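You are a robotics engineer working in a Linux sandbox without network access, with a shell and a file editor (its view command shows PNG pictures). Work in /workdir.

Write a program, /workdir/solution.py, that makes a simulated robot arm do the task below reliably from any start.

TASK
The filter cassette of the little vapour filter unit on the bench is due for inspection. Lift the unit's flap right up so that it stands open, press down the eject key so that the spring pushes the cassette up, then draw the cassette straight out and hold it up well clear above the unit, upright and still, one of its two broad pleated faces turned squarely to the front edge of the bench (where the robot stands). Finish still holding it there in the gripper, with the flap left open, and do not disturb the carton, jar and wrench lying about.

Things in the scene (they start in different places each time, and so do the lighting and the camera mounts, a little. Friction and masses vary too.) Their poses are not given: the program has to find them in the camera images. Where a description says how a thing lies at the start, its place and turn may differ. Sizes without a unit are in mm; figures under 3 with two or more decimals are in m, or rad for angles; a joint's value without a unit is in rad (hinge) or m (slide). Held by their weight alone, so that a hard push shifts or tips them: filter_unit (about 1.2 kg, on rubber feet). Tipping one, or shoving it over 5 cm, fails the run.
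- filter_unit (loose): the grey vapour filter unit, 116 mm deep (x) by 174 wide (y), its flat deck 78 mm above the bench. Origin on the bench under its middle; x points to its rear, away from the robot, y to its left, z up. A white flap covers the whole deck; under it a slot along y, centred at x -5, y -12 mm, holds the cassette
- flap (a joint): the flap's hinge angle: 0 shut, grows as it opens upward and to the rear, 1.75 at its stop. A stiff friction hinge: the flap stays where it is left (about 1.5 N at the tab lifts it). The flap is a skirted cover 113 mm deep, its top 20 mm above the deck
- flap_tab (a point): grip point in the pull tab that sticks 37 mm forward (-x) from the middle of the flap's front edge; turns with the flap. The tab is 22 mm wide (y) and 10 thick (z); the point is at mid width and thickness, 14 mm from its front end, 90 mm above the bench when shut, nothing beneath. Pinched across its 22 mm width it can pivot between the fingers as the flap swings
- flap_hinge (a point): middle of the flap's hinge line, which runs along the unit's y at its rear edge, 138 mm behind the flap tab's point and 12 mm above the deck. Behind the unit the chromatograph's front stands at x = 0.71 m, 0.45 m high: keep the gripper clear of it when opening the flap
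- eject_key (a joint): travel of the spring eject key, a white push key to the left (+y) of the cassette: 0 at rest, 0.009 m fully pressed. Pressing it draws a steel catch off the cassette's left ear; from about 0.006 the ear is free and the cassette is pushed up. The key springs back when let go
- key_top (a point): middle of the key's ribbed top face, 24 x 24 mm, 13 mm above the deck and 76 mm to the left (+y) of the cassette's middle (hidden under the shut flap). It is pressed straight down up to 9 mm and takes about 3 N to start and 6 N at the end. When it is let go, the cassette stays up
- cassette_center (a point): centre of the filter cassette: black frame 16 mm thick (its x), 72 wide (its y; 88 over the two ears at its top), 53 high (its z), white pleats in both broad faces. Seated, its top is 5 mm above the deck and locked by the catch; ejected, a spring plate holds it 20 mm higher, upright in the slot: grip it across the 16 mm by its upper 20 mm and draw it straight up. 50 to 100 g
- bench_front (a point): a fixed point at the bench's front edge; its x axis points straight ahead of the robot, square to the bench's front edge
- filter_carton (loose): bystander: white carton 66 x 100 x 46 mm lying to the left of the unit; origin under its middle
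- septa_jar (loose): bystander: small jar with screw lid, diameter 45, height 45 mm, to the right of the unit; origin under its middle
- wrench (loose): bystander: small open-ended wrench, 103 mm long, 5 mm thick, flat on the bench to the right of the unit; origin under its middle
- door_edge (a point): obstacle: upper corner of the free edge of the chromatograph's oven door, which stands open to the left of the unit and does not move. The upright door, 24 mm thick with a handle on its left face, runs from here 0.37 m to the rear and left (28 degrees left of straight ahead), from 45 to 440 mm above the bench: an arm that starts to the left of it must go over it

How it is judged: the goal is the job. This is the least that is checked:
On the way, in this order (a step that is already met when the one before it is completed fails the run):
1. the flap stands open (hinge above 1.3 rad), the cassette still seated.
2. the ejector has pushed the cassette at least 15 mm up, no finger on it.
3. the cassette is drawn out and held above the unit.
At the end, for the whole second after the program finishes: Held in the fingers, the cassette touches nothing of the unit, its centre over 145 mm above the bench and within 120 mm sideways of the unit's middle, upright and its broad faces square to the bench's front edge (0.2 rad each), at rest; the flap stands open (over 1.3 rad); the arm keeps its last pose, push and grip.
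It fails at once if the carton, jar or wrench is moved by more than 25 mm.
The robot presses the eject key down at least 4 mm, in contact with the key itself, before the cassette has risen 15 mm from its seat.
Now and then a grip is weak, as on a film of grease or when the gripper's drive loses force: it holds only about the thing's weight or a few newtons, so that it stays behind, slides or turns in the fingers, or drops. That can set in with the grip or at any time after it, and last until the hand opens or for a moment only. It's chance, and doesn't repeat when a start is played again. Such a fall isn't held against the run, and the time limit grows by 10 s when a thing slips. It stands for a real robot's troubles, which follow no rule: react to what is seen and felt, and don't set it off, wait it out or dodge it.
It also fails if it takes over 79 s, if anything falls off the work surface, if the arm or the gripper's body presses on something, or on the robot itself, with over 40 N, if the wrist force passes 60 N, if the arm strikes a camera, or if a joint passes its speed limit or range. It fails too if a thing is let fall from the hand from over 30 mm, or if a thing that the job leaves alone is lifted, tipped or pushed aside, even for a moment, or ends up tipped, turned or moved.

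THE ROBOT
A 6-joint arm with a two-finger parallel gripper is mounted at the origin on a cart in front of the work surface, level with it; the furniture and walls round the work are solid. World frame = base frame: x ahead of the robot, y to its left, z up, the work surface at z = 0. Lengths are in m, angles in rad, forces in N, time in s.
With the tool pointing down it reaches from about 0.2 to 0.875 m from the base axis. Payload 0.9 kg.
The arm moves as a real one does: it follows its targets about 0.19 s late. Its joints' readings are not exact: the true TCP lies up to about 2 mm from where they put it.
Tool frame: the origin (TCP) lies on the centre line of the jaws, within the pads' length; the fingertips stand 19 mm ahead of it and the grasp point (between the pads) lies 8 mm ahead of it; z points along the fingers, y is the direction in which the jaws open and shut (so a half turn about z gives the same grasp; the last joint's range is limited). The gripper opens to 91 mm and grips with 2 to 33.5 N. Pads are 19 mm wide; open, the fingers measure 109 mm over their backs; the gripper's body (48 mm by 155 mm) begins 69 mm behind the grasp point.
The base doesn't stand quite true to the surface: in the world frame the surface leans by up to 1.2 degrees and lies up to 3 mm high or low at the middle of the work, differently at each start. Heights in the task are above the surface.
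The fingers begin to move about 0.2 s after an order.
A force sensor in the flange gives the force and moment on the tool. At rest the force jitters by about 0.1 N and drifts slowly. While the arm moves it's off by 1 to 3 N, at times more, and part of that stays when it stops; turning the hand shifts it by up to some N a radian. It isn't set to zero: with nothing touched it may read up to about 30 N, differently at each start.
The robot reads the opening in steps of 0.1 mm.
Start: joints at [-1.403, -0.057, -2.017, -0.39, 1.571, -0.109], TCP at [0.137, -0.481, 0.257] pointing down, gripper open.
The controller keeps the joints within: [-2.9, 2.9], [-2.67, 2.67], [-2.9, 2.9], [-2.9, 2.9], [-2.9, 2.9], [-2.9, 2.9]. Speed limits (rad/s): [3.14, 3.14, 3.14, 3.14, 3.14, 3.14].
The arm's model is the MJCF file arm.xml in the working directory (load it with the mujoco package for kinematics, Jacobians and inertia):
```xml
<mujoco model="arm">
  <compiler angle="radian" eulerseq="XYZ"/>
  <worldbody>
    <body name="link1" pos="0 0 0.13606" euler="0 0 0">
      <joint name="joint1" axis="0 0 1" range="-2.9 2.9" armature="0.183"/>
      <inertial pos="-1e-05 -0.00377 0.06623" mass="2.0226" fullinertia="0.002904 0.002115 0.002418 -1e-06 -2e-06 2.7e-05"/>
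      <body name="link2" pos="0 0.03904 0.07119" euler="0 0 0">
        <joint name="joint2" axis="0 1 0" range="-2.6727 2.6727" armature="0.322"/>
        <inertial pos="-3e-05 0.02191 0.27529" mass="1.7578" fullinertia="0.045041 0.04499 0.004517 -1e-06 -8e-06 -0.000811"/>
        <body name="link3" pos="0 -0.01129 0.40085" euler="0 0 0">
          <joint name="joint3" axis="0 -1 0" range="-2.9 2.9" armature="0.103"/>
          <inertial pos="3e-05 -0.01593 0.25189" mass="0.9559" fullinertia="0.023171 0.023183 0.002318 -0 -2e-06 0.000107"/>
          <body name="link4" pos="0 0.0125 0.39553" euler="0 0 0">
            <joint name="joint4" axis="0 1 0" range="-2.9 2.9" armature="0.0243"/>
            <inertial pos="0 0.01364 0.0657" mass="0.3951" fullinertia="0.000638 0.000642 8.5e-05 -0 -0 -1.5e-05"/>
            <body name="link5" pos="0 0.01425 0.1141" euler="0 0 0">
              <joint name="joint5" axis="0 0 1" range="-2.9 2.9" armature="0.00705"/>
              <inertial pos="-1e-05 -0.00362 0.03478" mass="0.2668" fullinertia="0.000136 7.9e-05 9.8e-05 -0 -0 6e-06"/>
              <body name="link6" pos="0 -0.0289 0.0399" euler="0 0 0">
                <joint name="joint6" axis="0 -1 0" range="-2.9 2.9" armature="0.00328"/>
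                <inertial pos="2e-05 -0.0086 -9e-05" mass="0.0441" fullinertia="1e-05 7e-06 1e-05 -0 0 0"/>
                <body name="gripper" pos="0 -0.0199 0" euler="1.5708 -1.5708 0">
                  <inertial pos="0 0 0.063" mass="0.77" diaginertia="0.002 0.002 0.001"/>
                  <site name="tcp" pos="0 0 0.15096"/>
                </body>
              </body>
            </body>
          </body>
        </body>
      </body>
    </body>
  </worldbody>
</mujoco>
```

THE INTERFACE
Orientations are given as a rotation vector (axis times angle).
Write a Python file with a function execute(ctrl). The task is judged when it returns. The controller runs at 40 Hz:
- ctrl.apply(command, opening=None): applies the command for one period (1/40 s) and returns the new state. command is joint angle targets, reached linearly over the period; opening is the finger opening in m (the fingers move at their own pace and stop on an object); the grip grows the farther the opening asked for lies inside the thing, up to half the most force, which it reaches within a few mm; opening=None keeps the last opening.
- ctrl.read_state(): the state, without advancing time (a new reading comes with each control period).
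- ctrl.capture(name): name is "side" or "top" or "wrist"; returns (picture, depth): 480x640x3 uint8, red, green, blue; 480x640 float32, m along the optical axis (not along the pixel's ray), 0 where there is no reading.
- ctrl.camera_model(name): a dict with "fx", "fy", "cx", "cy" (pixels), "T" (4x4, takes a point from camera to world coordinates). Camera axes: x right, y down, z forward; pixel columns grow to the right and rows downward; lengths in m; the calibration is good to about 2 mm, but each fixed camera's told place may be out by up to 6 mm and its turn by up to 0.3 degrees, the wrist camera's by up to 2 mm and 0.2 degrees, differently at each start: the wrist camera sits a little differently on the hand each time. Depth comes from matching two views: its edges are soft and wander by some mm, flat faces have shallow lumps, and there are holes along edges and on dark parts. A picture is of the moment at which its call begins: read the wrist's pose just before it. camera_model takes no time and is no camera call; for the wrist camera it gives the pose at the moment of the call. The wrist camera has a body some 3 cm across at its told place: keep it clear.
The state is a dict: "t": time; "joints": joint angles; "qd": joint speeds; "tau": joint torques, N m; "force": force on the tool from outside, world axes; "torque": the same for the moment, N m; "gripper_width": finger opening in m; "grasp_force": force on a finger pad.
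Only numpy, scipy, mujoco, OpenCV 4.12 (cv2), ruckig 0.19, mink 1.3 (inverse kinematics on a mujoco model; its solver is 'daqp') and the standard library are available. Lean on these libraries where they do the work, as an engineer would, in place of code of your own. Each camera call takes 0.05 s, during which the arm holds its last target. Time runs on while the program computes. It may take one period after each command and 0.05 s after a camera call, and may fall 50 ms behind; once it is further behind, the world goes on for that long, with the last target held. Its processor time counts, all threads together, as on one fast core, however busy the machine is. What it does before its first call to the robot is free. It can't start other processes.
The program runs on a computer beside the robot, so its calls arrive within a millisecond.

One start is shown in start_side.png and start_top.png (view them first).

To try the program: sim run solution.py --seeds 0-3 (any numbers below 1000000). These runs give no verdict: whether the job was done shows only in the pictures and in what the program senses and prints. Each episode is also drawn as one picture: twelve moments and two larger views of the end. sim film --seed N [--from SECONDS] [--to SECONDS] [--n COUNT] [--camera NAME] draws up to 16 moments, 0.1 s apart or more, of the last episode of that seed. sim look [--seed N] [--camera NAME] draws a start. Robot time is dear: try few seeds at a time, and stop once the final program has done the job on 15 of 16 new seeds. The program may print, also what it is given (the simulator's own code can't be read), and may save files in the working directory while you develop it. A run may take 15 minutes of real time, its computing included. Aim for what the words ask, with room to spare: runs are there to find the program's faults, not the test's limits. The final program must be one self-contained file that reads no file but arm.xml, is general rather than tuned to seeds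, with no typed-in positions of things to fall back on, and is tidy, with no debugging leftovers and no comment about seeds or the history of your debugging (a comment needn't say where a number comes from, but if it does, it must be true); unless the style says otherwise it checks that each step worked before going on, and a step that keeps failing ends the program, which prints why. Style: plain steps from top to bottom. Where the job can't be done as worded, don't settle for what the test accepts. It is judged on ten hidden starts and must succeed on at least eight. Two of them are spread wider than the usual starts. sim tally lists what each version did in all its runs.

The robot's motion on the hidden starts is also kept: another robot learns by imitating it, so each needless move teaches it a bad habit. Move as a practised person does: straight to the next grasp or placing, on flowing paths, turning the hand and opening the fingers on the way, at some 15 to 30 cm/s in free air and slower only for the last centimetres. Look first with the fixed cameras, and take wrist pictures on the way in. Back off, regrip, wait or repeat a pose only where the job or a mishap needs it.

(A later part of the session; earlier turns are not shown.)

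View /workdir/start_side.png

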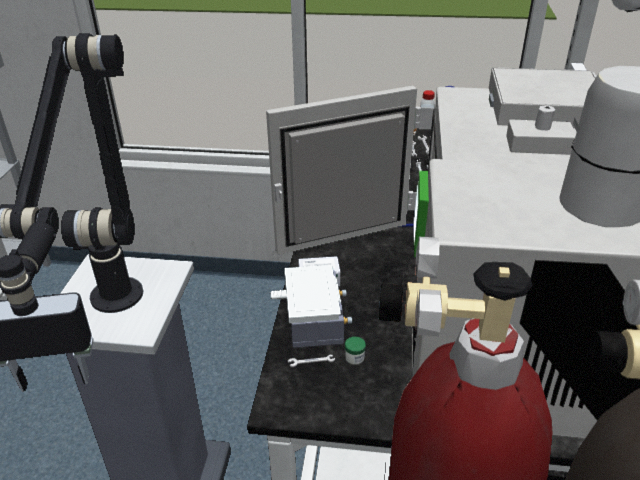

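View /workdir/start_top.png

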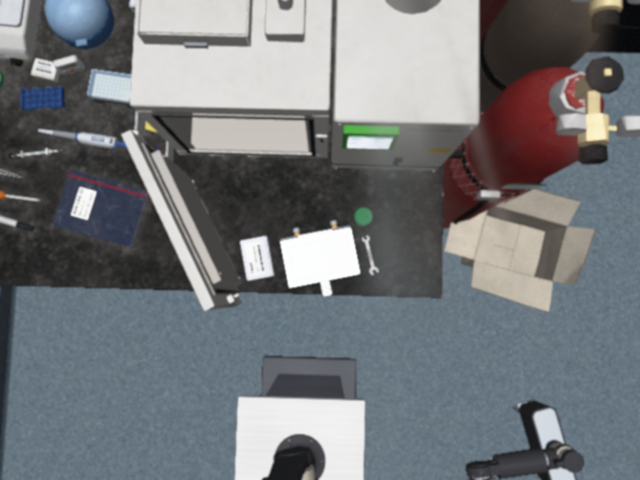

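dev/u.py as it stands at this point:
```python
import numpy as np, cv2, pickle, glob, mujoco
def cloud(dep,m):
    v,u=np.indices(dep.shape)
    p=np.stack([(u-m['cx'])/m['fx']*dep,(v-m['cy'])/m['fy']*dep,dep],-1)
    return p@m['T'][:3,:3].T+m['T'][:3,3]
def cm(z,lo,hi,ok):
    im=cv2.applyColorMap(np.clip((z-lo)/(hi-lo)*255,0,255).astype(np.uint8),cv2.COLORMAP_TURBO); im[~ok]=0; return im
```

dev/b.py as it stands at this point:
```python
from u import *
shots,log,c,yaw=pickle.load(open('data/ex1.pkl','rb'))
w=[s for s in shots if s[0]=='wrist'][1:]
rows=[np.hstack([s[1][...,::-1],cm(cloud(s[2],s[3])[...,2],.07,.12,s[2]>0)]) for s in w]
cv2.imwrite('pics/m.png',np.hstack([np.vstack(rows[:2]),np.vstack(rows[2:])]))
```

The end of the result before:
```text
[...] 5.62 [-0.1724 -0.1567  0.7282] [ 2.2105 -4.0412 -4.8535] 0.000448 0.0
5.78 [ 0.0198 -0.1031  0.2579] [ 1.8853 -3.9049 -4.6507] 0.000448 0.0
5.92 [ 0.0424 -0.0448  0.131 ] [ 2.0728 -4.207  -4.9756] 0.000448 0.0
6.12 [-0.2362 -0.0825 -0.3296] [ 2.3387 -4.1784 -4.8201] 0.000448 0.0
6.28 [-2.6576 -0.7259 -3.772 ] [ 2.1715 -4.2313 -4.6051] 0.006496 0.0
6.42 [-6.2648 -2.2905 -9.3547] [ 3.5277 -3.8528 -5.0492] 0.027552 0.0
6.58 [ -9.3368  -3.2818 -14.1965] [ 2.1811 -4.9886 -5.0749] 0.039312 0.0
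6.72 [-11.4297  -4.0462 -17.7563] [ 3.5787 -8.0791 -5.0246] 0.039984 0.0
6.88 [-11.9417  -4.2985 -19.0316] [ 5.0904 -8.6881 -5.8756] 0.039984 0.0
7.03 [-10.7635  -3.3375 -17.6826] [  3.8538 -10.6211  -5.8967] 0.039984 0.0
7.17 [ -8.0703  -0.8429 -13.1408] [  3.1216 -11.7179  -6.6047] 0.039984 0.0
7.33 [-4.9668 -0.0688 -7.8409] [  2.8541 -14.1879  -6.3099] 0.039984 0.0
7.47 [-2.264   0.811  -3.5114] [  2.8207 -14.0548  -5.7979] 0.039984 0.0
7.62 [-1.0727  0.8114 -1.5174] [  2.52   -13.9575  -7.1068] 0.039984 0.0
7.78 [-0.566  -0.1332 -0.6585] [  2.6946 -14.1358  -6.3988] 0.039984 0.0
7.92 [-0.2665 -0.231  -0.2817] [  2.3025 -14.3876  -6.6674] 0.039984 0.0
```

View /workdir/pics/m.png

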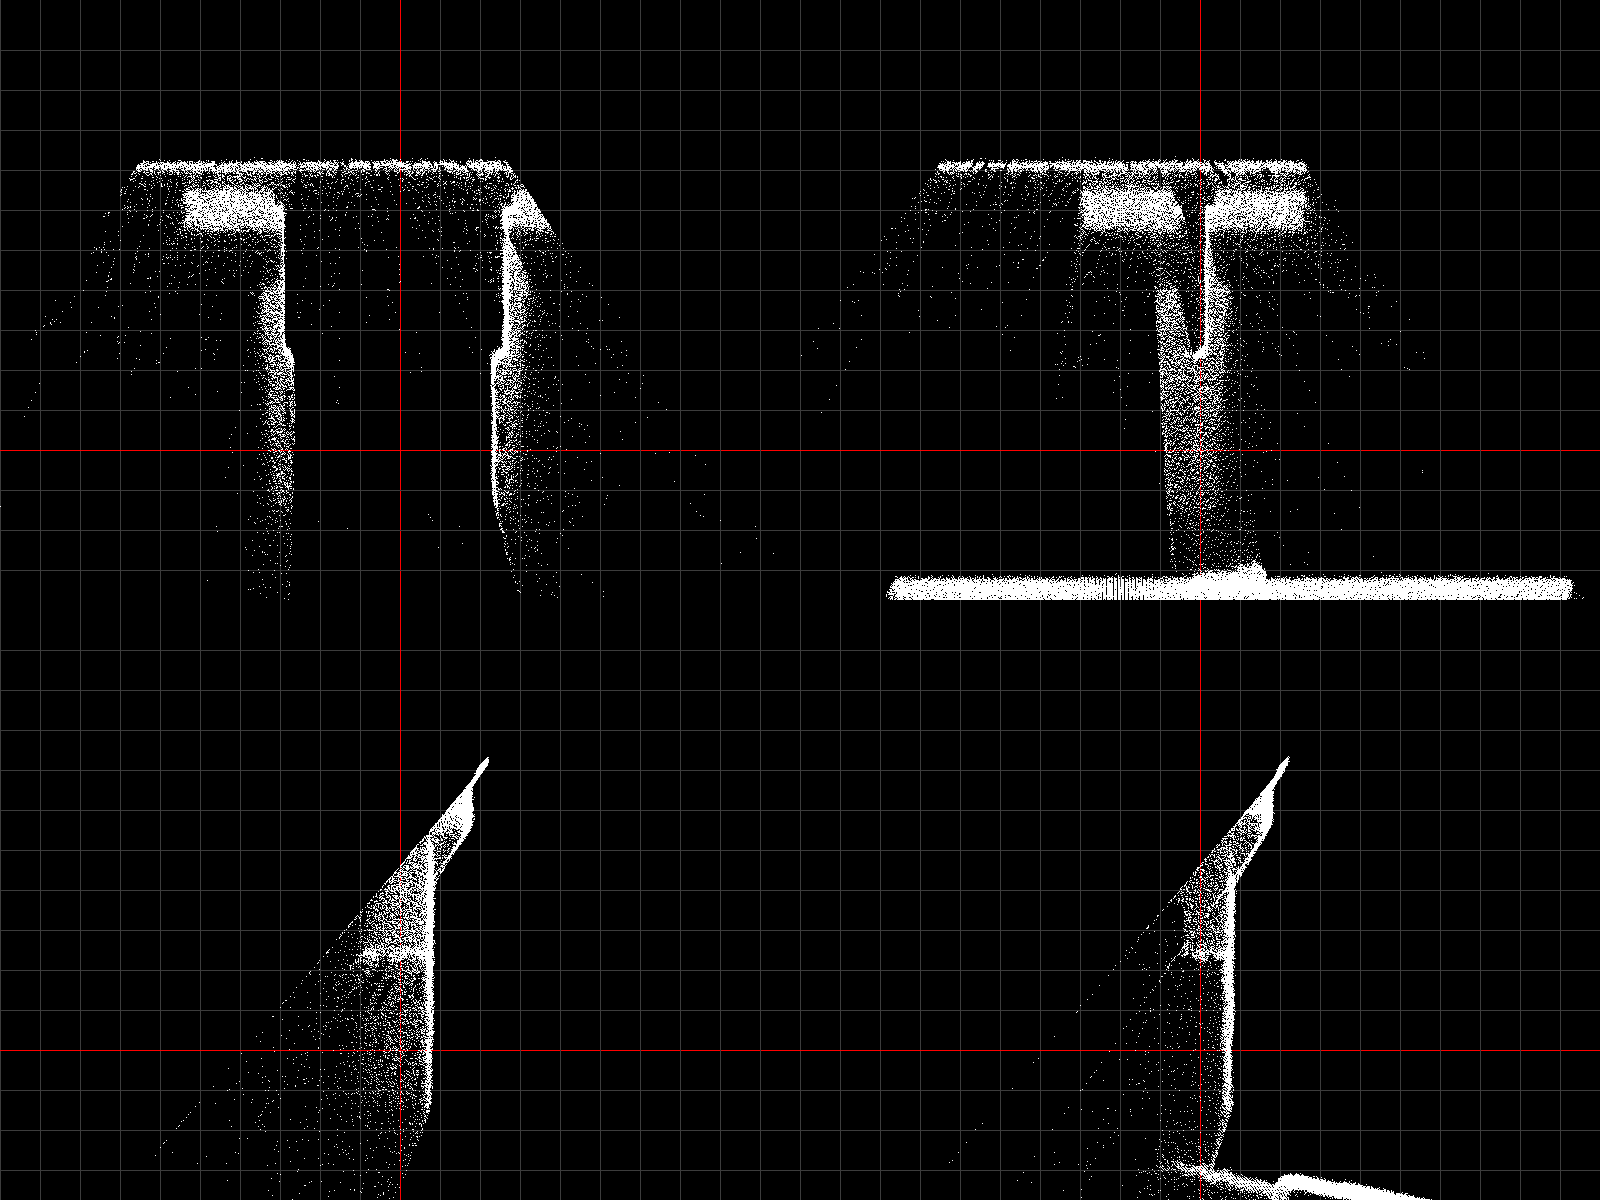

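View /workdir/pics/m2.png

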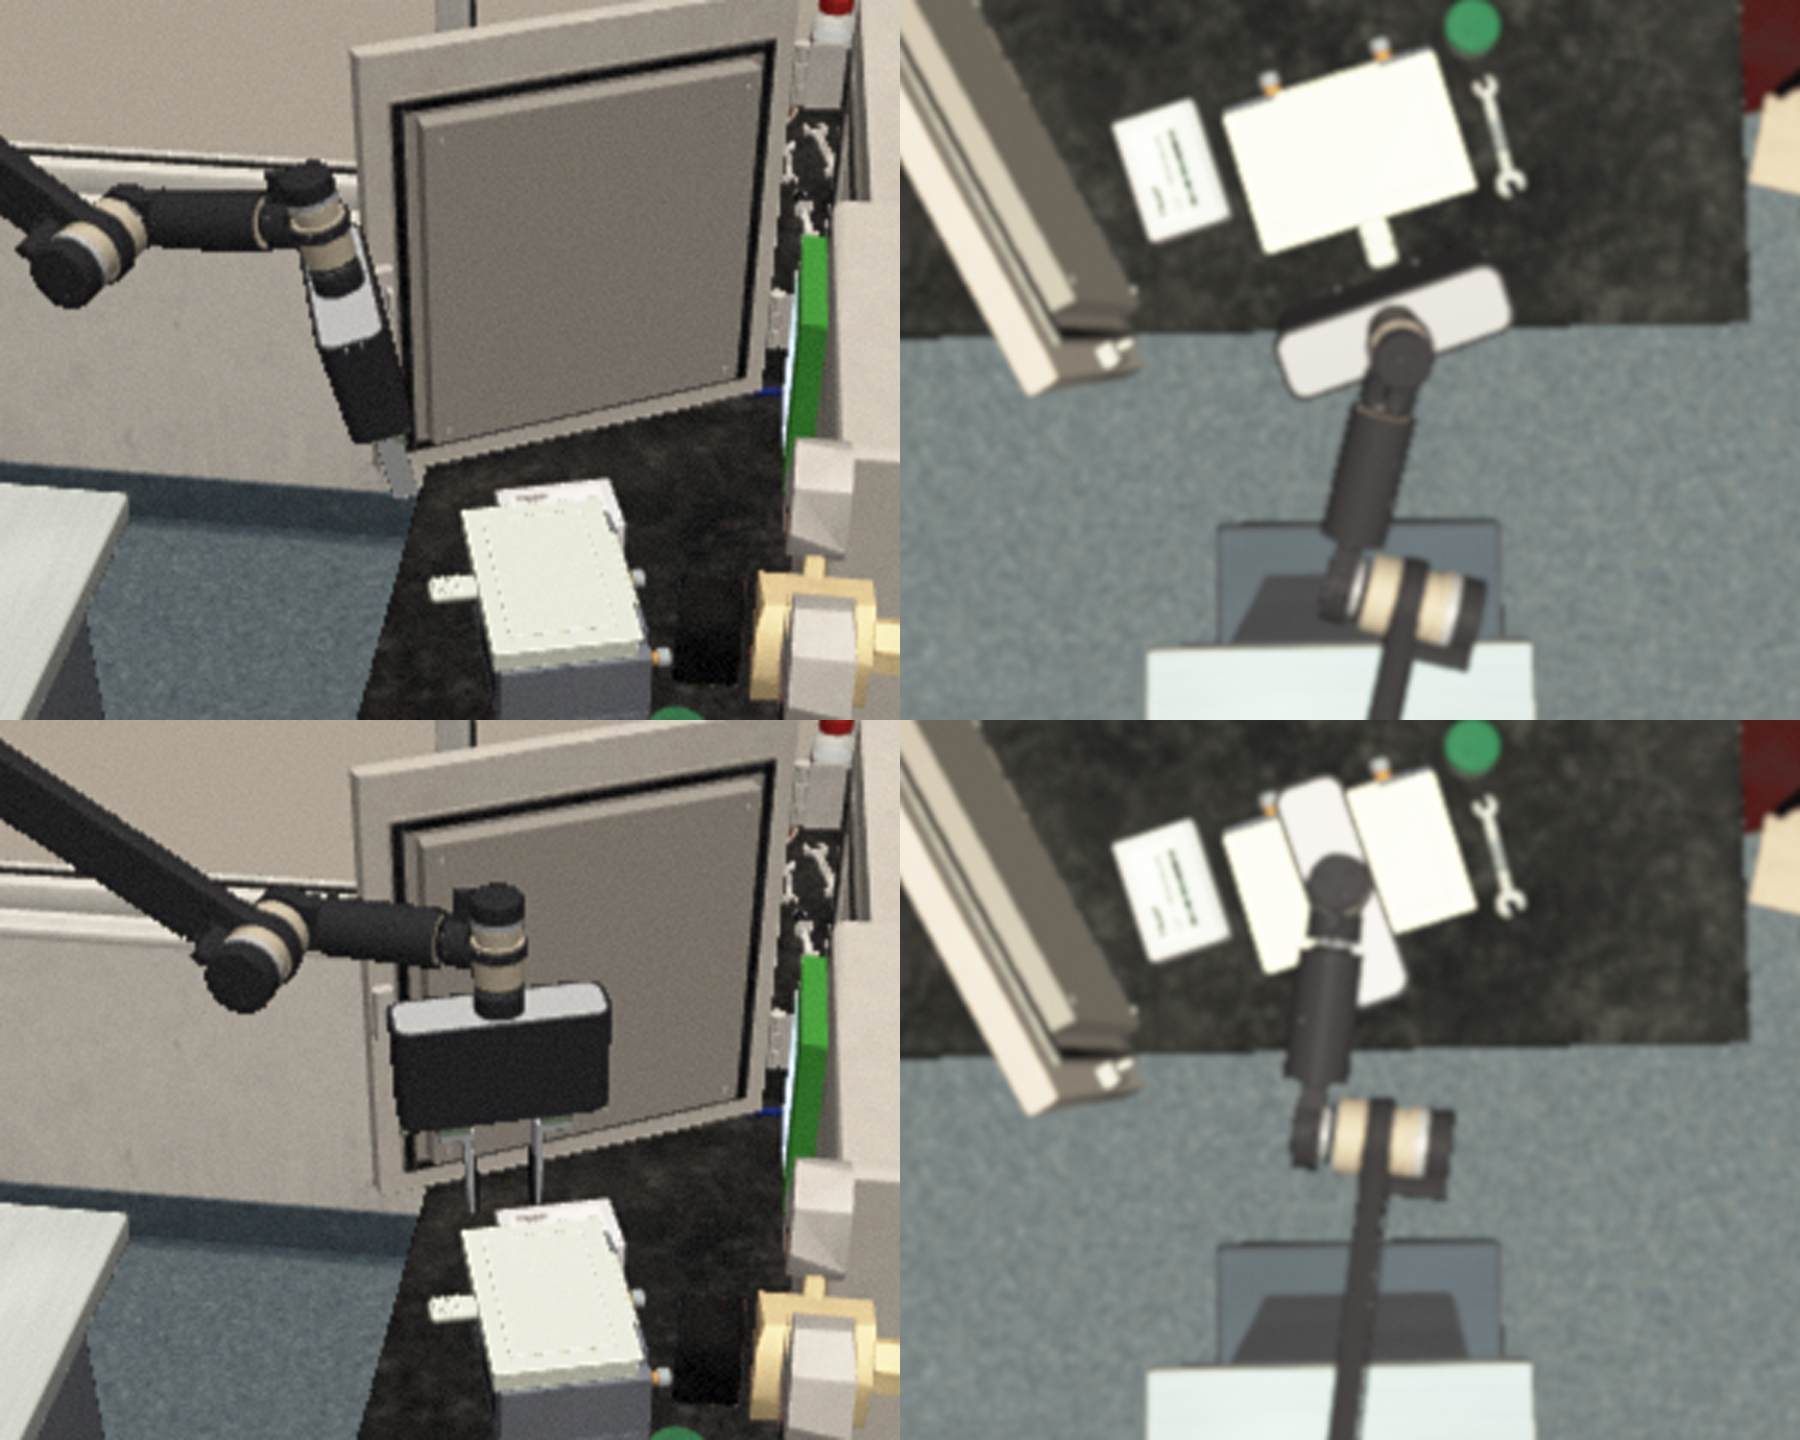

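```bash
cd /workdir; cat > dev/v0.py <<'E'
import cv2, mujoco, numpy as np, pickle
from scipy.optimize import least_squares
from scipy.spatial.transform import Rotation
DT=1/40
GRASP=.008
FLIP=np.diag([1.,-1,-1])
HINGE=np.array([.057,0,.090]);TAB_R=.138
OUTLINE=np.array([[55,87],[-58,87],[-58,11],[-95,11],[-95,-11],[-58,-11],[-58,-87],[55,-87]])/1000
def pose(R,p):
    T=np.eye(4);T[:3,:3]=R;T[:3,3]=p;return T
def move(T,P): return P@T[:3,:3].T+T[:3,3]
def cloud(dep,m,step):
    v,u=np.mgrid[0:480:step,0:640:step];d=dep[::step,::step]
    P=move(m['T'],np.stack([(u-m['cx'])/m['fx']*d,(v-m['cy'])/m['fy']*d,d],-1));P[d==0]=np.nan
    return P
M=mujoco.MjModel.from_xml_path('arm.xml');D=mujoco.MjData(M)
def fk(q):
    D.qpos[:]=q;mujoco.mj_kinematics(M,D);return pose(D.site_xmat[0].reshape(3,3),D.site_xpos[0])
def ik(T,q):
    q=q.copy();J=np.zeros((6,6))
    for _ in range(30):
        A=fk(q);mujoco.mj_comPos(M,D);mujoco.mj_jacSite(M,D,J[:3],J[3:],0)
        e=np.r_[T[:3,3]-A[:3,3],Rotation.from_matrix(T[:3,:3]@A[:3,:3].T).as_rotvec()]
        if abs(e).max()<1e-6:break
        q+=np.linalg.solve(J.T@J+1e-5*np.eye(6),J.T@e)
    return q
def fit(P,U):
    L=move(np.linalg.inv(U),P)
    k=(abs(L[...,0])<.045)&(abs(L[...,1])<.07)&(abs(L[...,2]-.098)<.015)
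    A=np.c_[L[k][:,:2],np.ones(k.sum())];pl=np.linalg.lstsq(A,L[k][:,2],rcond=None)[0]
    U=U@pose(Rotation.from_rotvec([pl[1],-pl[0],0]).as_matrix(),[0,0,0]);U=U@pose(np.eye(3),[pl[0]*.098,pl[1]*.098,pl[2]-.098])
    L=move(np.linalg.inv(U),P)
    top=(abs(L[...,2]-.097)<.007)&(abs(L[...,0])<.12)&(abs(L[...,1])<.11)
    top=cv2.morphologyEx(top.astype(np.uint8),cv2.MORPH_CLOSE,np.ones((3,3)))
    c=max(cv2.findContours(top,cv2.RETR_EXTERNAL,cv2.CHAIN_APPROX_NONE)[0],key=len)[:,0]
    c=c[(c.min(1)>1)&(c[:,0]<top.shape[1]-2)&(c[:,1]<top.shape[0]-2)]
    E=L[c[:,1],c[:,0],:2];E=E[np.isfinite(E[:,0])][::2]
    a=OUTLINE;b=np.roll(a,-1,0)-a
    def res(x):
        Q=(E-x[:2])@np.array([[np.cos(x[2]),-np.sin(x[2])],[np.sin(x[2]),np.cos(x[2])]])
        d=Q[:,None]-a;t=np.clip((d*b).sum(-1)/(b*b).sum(-1),0,1)
        return np.linalg.norm(d-t[...,None]*b,axis=-1).min(1)
    r=least_squares(res,np.zeros(3),loss='soft_l1',f_scale=.001,x_scale=[.01,.01,.1]);print('fit',r.x,np.median(r.fun),pl)
    return U@pose(Rotation.from_euler('z',r.x[2]).as_matrix(),[*r.x[:2],0])
def execute(ctrl):
    log=[];shots=[]
    def shot(names):
        for n in names:
            s=ctrl.read_state();m=ctrl.camera_model(n);rgb,dep=ctrl.capture(n);shots.append((n,rgb,dep,m,s))
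    shot(['top'])
    _,rgb,dep,m,_=shots[0];P=cloud(dep,m,1)
    k=((P[...,2]>.075)&(P[...,2]<.125)&(P[...,0]>.35)&(P[...,0]<.68)&(abs(P[...,1]+.1)<.25)).astype(np.uint8)
    k=cv2.morphologyEx(cv2.morphologyEx(k,cv2.MORPH_CLOSE,np.ones((3,3))),cv2.MORPH_OPEN,np.ones((13,13)))
    pts=P[(k>0)&(dep>0)];c=pts.mean(0);w,V=np.linalg.eigh(np.cov(pts[:,:2].T));ax=V[:,0]*np.sign(V[0,0]);yaw=np.arctan2(ax[1],ax[0]);print(c,yaw)
    U=pose(Rotation.from_euler('z',yaw).as_matrix(),[c[0],c[1],0])
    q=ctrl.read_state()['joints'].copy()
    def tool(h):
        R=Rotation.from_euler('YXZ',[-h[3],h[4],h[5]]).as_matrix()@FLIP
        return U@pose(R,h[:3]-GRASP*R[:,2])
    def hand():
        T=np.linalg.inv(U)@fk(q);e=Rotation.from_matrix(T[:3,:3]@FLIP).as_euler('YXZ');return np.r_[T[:3,3]+GRASP*T[:3,2],-e[0],e[1:]]
    def step(h,op=None):
        nonlocal q
        q=ik(tool(h),q);st=ctrl.apply(q,op);log.append((q.copy(),st,op));return st
    def go(h,T,op=None,wait=12):
        h0=hand();n=int(T*40)
        for i in range(1,n+wait+1):
            s=min(i/n,1);s=s**3*(10-15*s+6*s*s);st=step(h0+s*(np.array(h)-h0),op)
        return st
    go([-.081,0,.17,.2,0,0],2.5,.05);shot(['wrist'])
    _,rgb,dep,m,s=shots[-1];P=cloud(dep,m,2)
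    Q=move(np.linalg.inv(fk(s['joints'])),P).reshape(-1,3);Q=Q[(Q[:,2]>-.02)&(Q[:,2]<.005)&(abs(Q[:,0])<.012)&(abs(Q[:,1])<.04)]
    dy=(np.percentile(Q[Q[:,1]>0,1],10)+np.percentile(Q[Q[:,1]<0,1],95))/2;print('dy',dy)
    off=-dy*fk(s['joints'])[:3,1]
    U=fit(P+off,U);U=fit(P+off,U)
    go([-.081,0,.09,.2,0,0],1.)
    h=hand()
    for op in (.023,.022,.021,.0205):
        for i in range(30 if op>.0225 else 16):st=step(h,op)
        print(op,st['gripper_width'],st['grasp_force'],st['force'])
    n=110
    for i in range(1,n+15):
        s=min(i/n,1);s=s*s*(3-2*s);a=1.73*s
        st=step(np.r_[HINGE+TAB_R*np.array([-np.cos(a),0,np.sin(a)]),.2+.25*s,0,0])
        if i%10==0:print('%.2f'%a,st['gripper_width'],st['grasp_force'],U[:3,:3].T@st['force'])
    shot(['wrist','side'])
    go(hand(),.3,.04,10)
    go([.03,0,.25,.4,0,0],.7);shot(['wrist'])
    go([-.04,0,.25,.3,0,0],.7);shot(['wrist'])
    go([-.02,.03,.20,.25,0,-1.],1.,0.);shot(['wrist'])
    go([-.01,.064,.14,.2,0,-1.57],1.);shot(['wrist','side','top'])
    go([-.005,.064,.108,.2,0,-1.57],.7);shot(['wrist'])
    h=hand();f0=ctrl.read_state()['force']
    for i in range(80):
        h[2]-=.0003;st=step(h);f=st['force']-f0
        if i%3==0:print('%.4f'%h[2],'%.4f'%(np.linalg.inv(U)@fk(st['joints']))[2,3],f)
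        if f[2]>9:break
    go(h,.1);print(ctrl.read_state()['force']-f0);shot(['wrist'])
    go([-.01,.064,.14,.2,0,-1.57],.6,.036);shot(['wrist'])
    go([-.005,-.012,.14,.2,0,-1.57],.8,.036);shot(['wrist','side'])
    pickle.dump((shots,log,U,dy),open('/workdir/data/v0.pkl','wb'))
E
sim run dev/v0.py --seeds 2; cat > dev/b.py <<'E'
from u import *
shots,log,U,dy=pickle.load(open('data/v0.pkl','rb'))
w=[s for s in shots if s[0]=='wrist'][1:]
rows=[s[1][...,::-1] for s in w]
cv2.imwrite('pics/m.png',np.vstack([np.hstack(rows[i:i+3]) for i in (0,3,6)]))
rows=[cm(cloud(s[2],s[3])[...,2],.06,.12,s[2]>0) for s in w]
cv2.imwrite('pics/m2.png',np.vstack([np.hstack(rows[i:i+3]) for i in (0,3,6)]))
E
python dev/b.py
```

View /workdir/pics/m.png

View /workdir/pics/m2.png

```text
seed 2: ran (21.25 s)
  peaks (forces smoothed over 0.04 s; joint_speed as a share of its limit): {'wrist_N': 21.61, 'joint_speed': 0.58}
  printed:
    [ 0.57488939 -0.13539109  0.09643406] -0.28218044308932627
    dy -0.0001302496930151928
    fit [-0.00347145 -0.00466539  0.00912243] 0.0013750913925073861 [-0.00388735  0.01321033  0.09657741]
    fit [-2.97064653e-05  5.47830096e-05 -5.73405640e-04] 0.001342553583837565 [0.0017397  0.00093919 0.09800421]
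    0.023 0.02296 0.03224399755708873 [ -0.7451619   -2.61894179 -21.0815478 ]
    0.022 0.022064 0.03731578937731683 [ -0.84023931  -2.87360007 -20.93131512]
    0.021 0.02184 16.750015318393707 [ -0.83863937  -3.36551606 -21.07201242]
    0.0205 0.02184 16.750009953975677 [ -0.79293471  -2.76684162 -21.06652438]
    0.04 0.02184 16.749941110610962 [  1.75933696  -3.81505991 -22.95214336]
    0.15 0.02184 16.749975979328156 [  4.30949311  -3.52424094 -25.92063527]
    0.32 0.02184 16.749318838119507 [  2.82871382  -2.58876367 -25.4446044 ]
    0.52 0.02184 16.749935746192932 [ -0.52502071  -1.43278635 -24.13216984]
    0.75 0.02184 16.749920547008514 [ -3.98429935  -0.14831276 -23.39623194]
    0.98 0.02184 16.74616903066635 [ -0.1449163   -0.92593981 -25.77463355]
    1.21 0.02184 16.74748867750168 [ -4.41752641  -0.57187079 -22.24622645]
    1.41 0.02184 16.747296899557114 [ -3.02476937   0.43045167 -20.05638378]
    1.58 0.02184 16.74895092844963 [ -2.81923417   1.01829608 -19.92125463]
    1.69 0.021728 16.751431971788406 [ -2.43292414   0.97266085 -17.80516213]
    1.73 0.021728 16.7468923330307 [ -2.16597824   1.58905174 -17.84095932]
    1.73 0.021728 16.747090816497803 [ -2.14040673   0.96364796 -17.38285537]
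    0.1077 0.1161 [-0.19691196  0.11623138 -0.27189081]
    0.1068 0.1160 [ 0.30888479 -0.06482987 -0.1231621 ]
    0.1059 0.1156 [ 0.1637096  -0.18205412  0.23018487]
    0.1050 0.1149 [0.13216598 0.25524278 0.05623749]
    0.1041 0.1140 [ 0.19121952  0.09574824 -0.0847638 ]
    0.1032 0.1132 [ 0.5162763  -0.10703475 -0.17054005]
    0.1023 0.1123 [0.90317483 0.05679943 0.02257213]
    0.1014 0.1114 [ 0.82872802 -0.04487708 -0.42405972]
    0.1005 0.1105 [ 0.82966209 -0.15422008 -0.50653298]
    0.0996 0.1100 [-1.39679374  0.24277529  2.60627659]
    0.0987 0.1093 [-2.31326637  0.86848029  2.64776966]
    0.0978 0.1084 [-2.6884423   0.80481495  3.72801107]
    0.0969 0.1075 [-2.9978385   0.39452691  3.52200847]
    0.0960 0.1066 [-2.88905874  0.34274212  4.25654041]
    0.0951 0.1056 [-3.56636046  0.59975721  4.62809149]
    0.0942 0.1047 [-2.76859209  0.16421458  4.09659957]
    0.0933 0.1037 [-2.80321518  0.63235291  4.84032729]
    0.0924 0.1028 [-3.68738693  1.11355645  4.90406005]
    0.0915 0.1019 [-3.58233698  1.2672844   5.22217009]
    0.0906 0.1011 [-5.1771079   1.24853447  7.50048462]
    [-13.51610328   3.1501835   15.82755568]
seed 2 drawn, picture: /workdir/pics/film_6_2.png
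1 run
```

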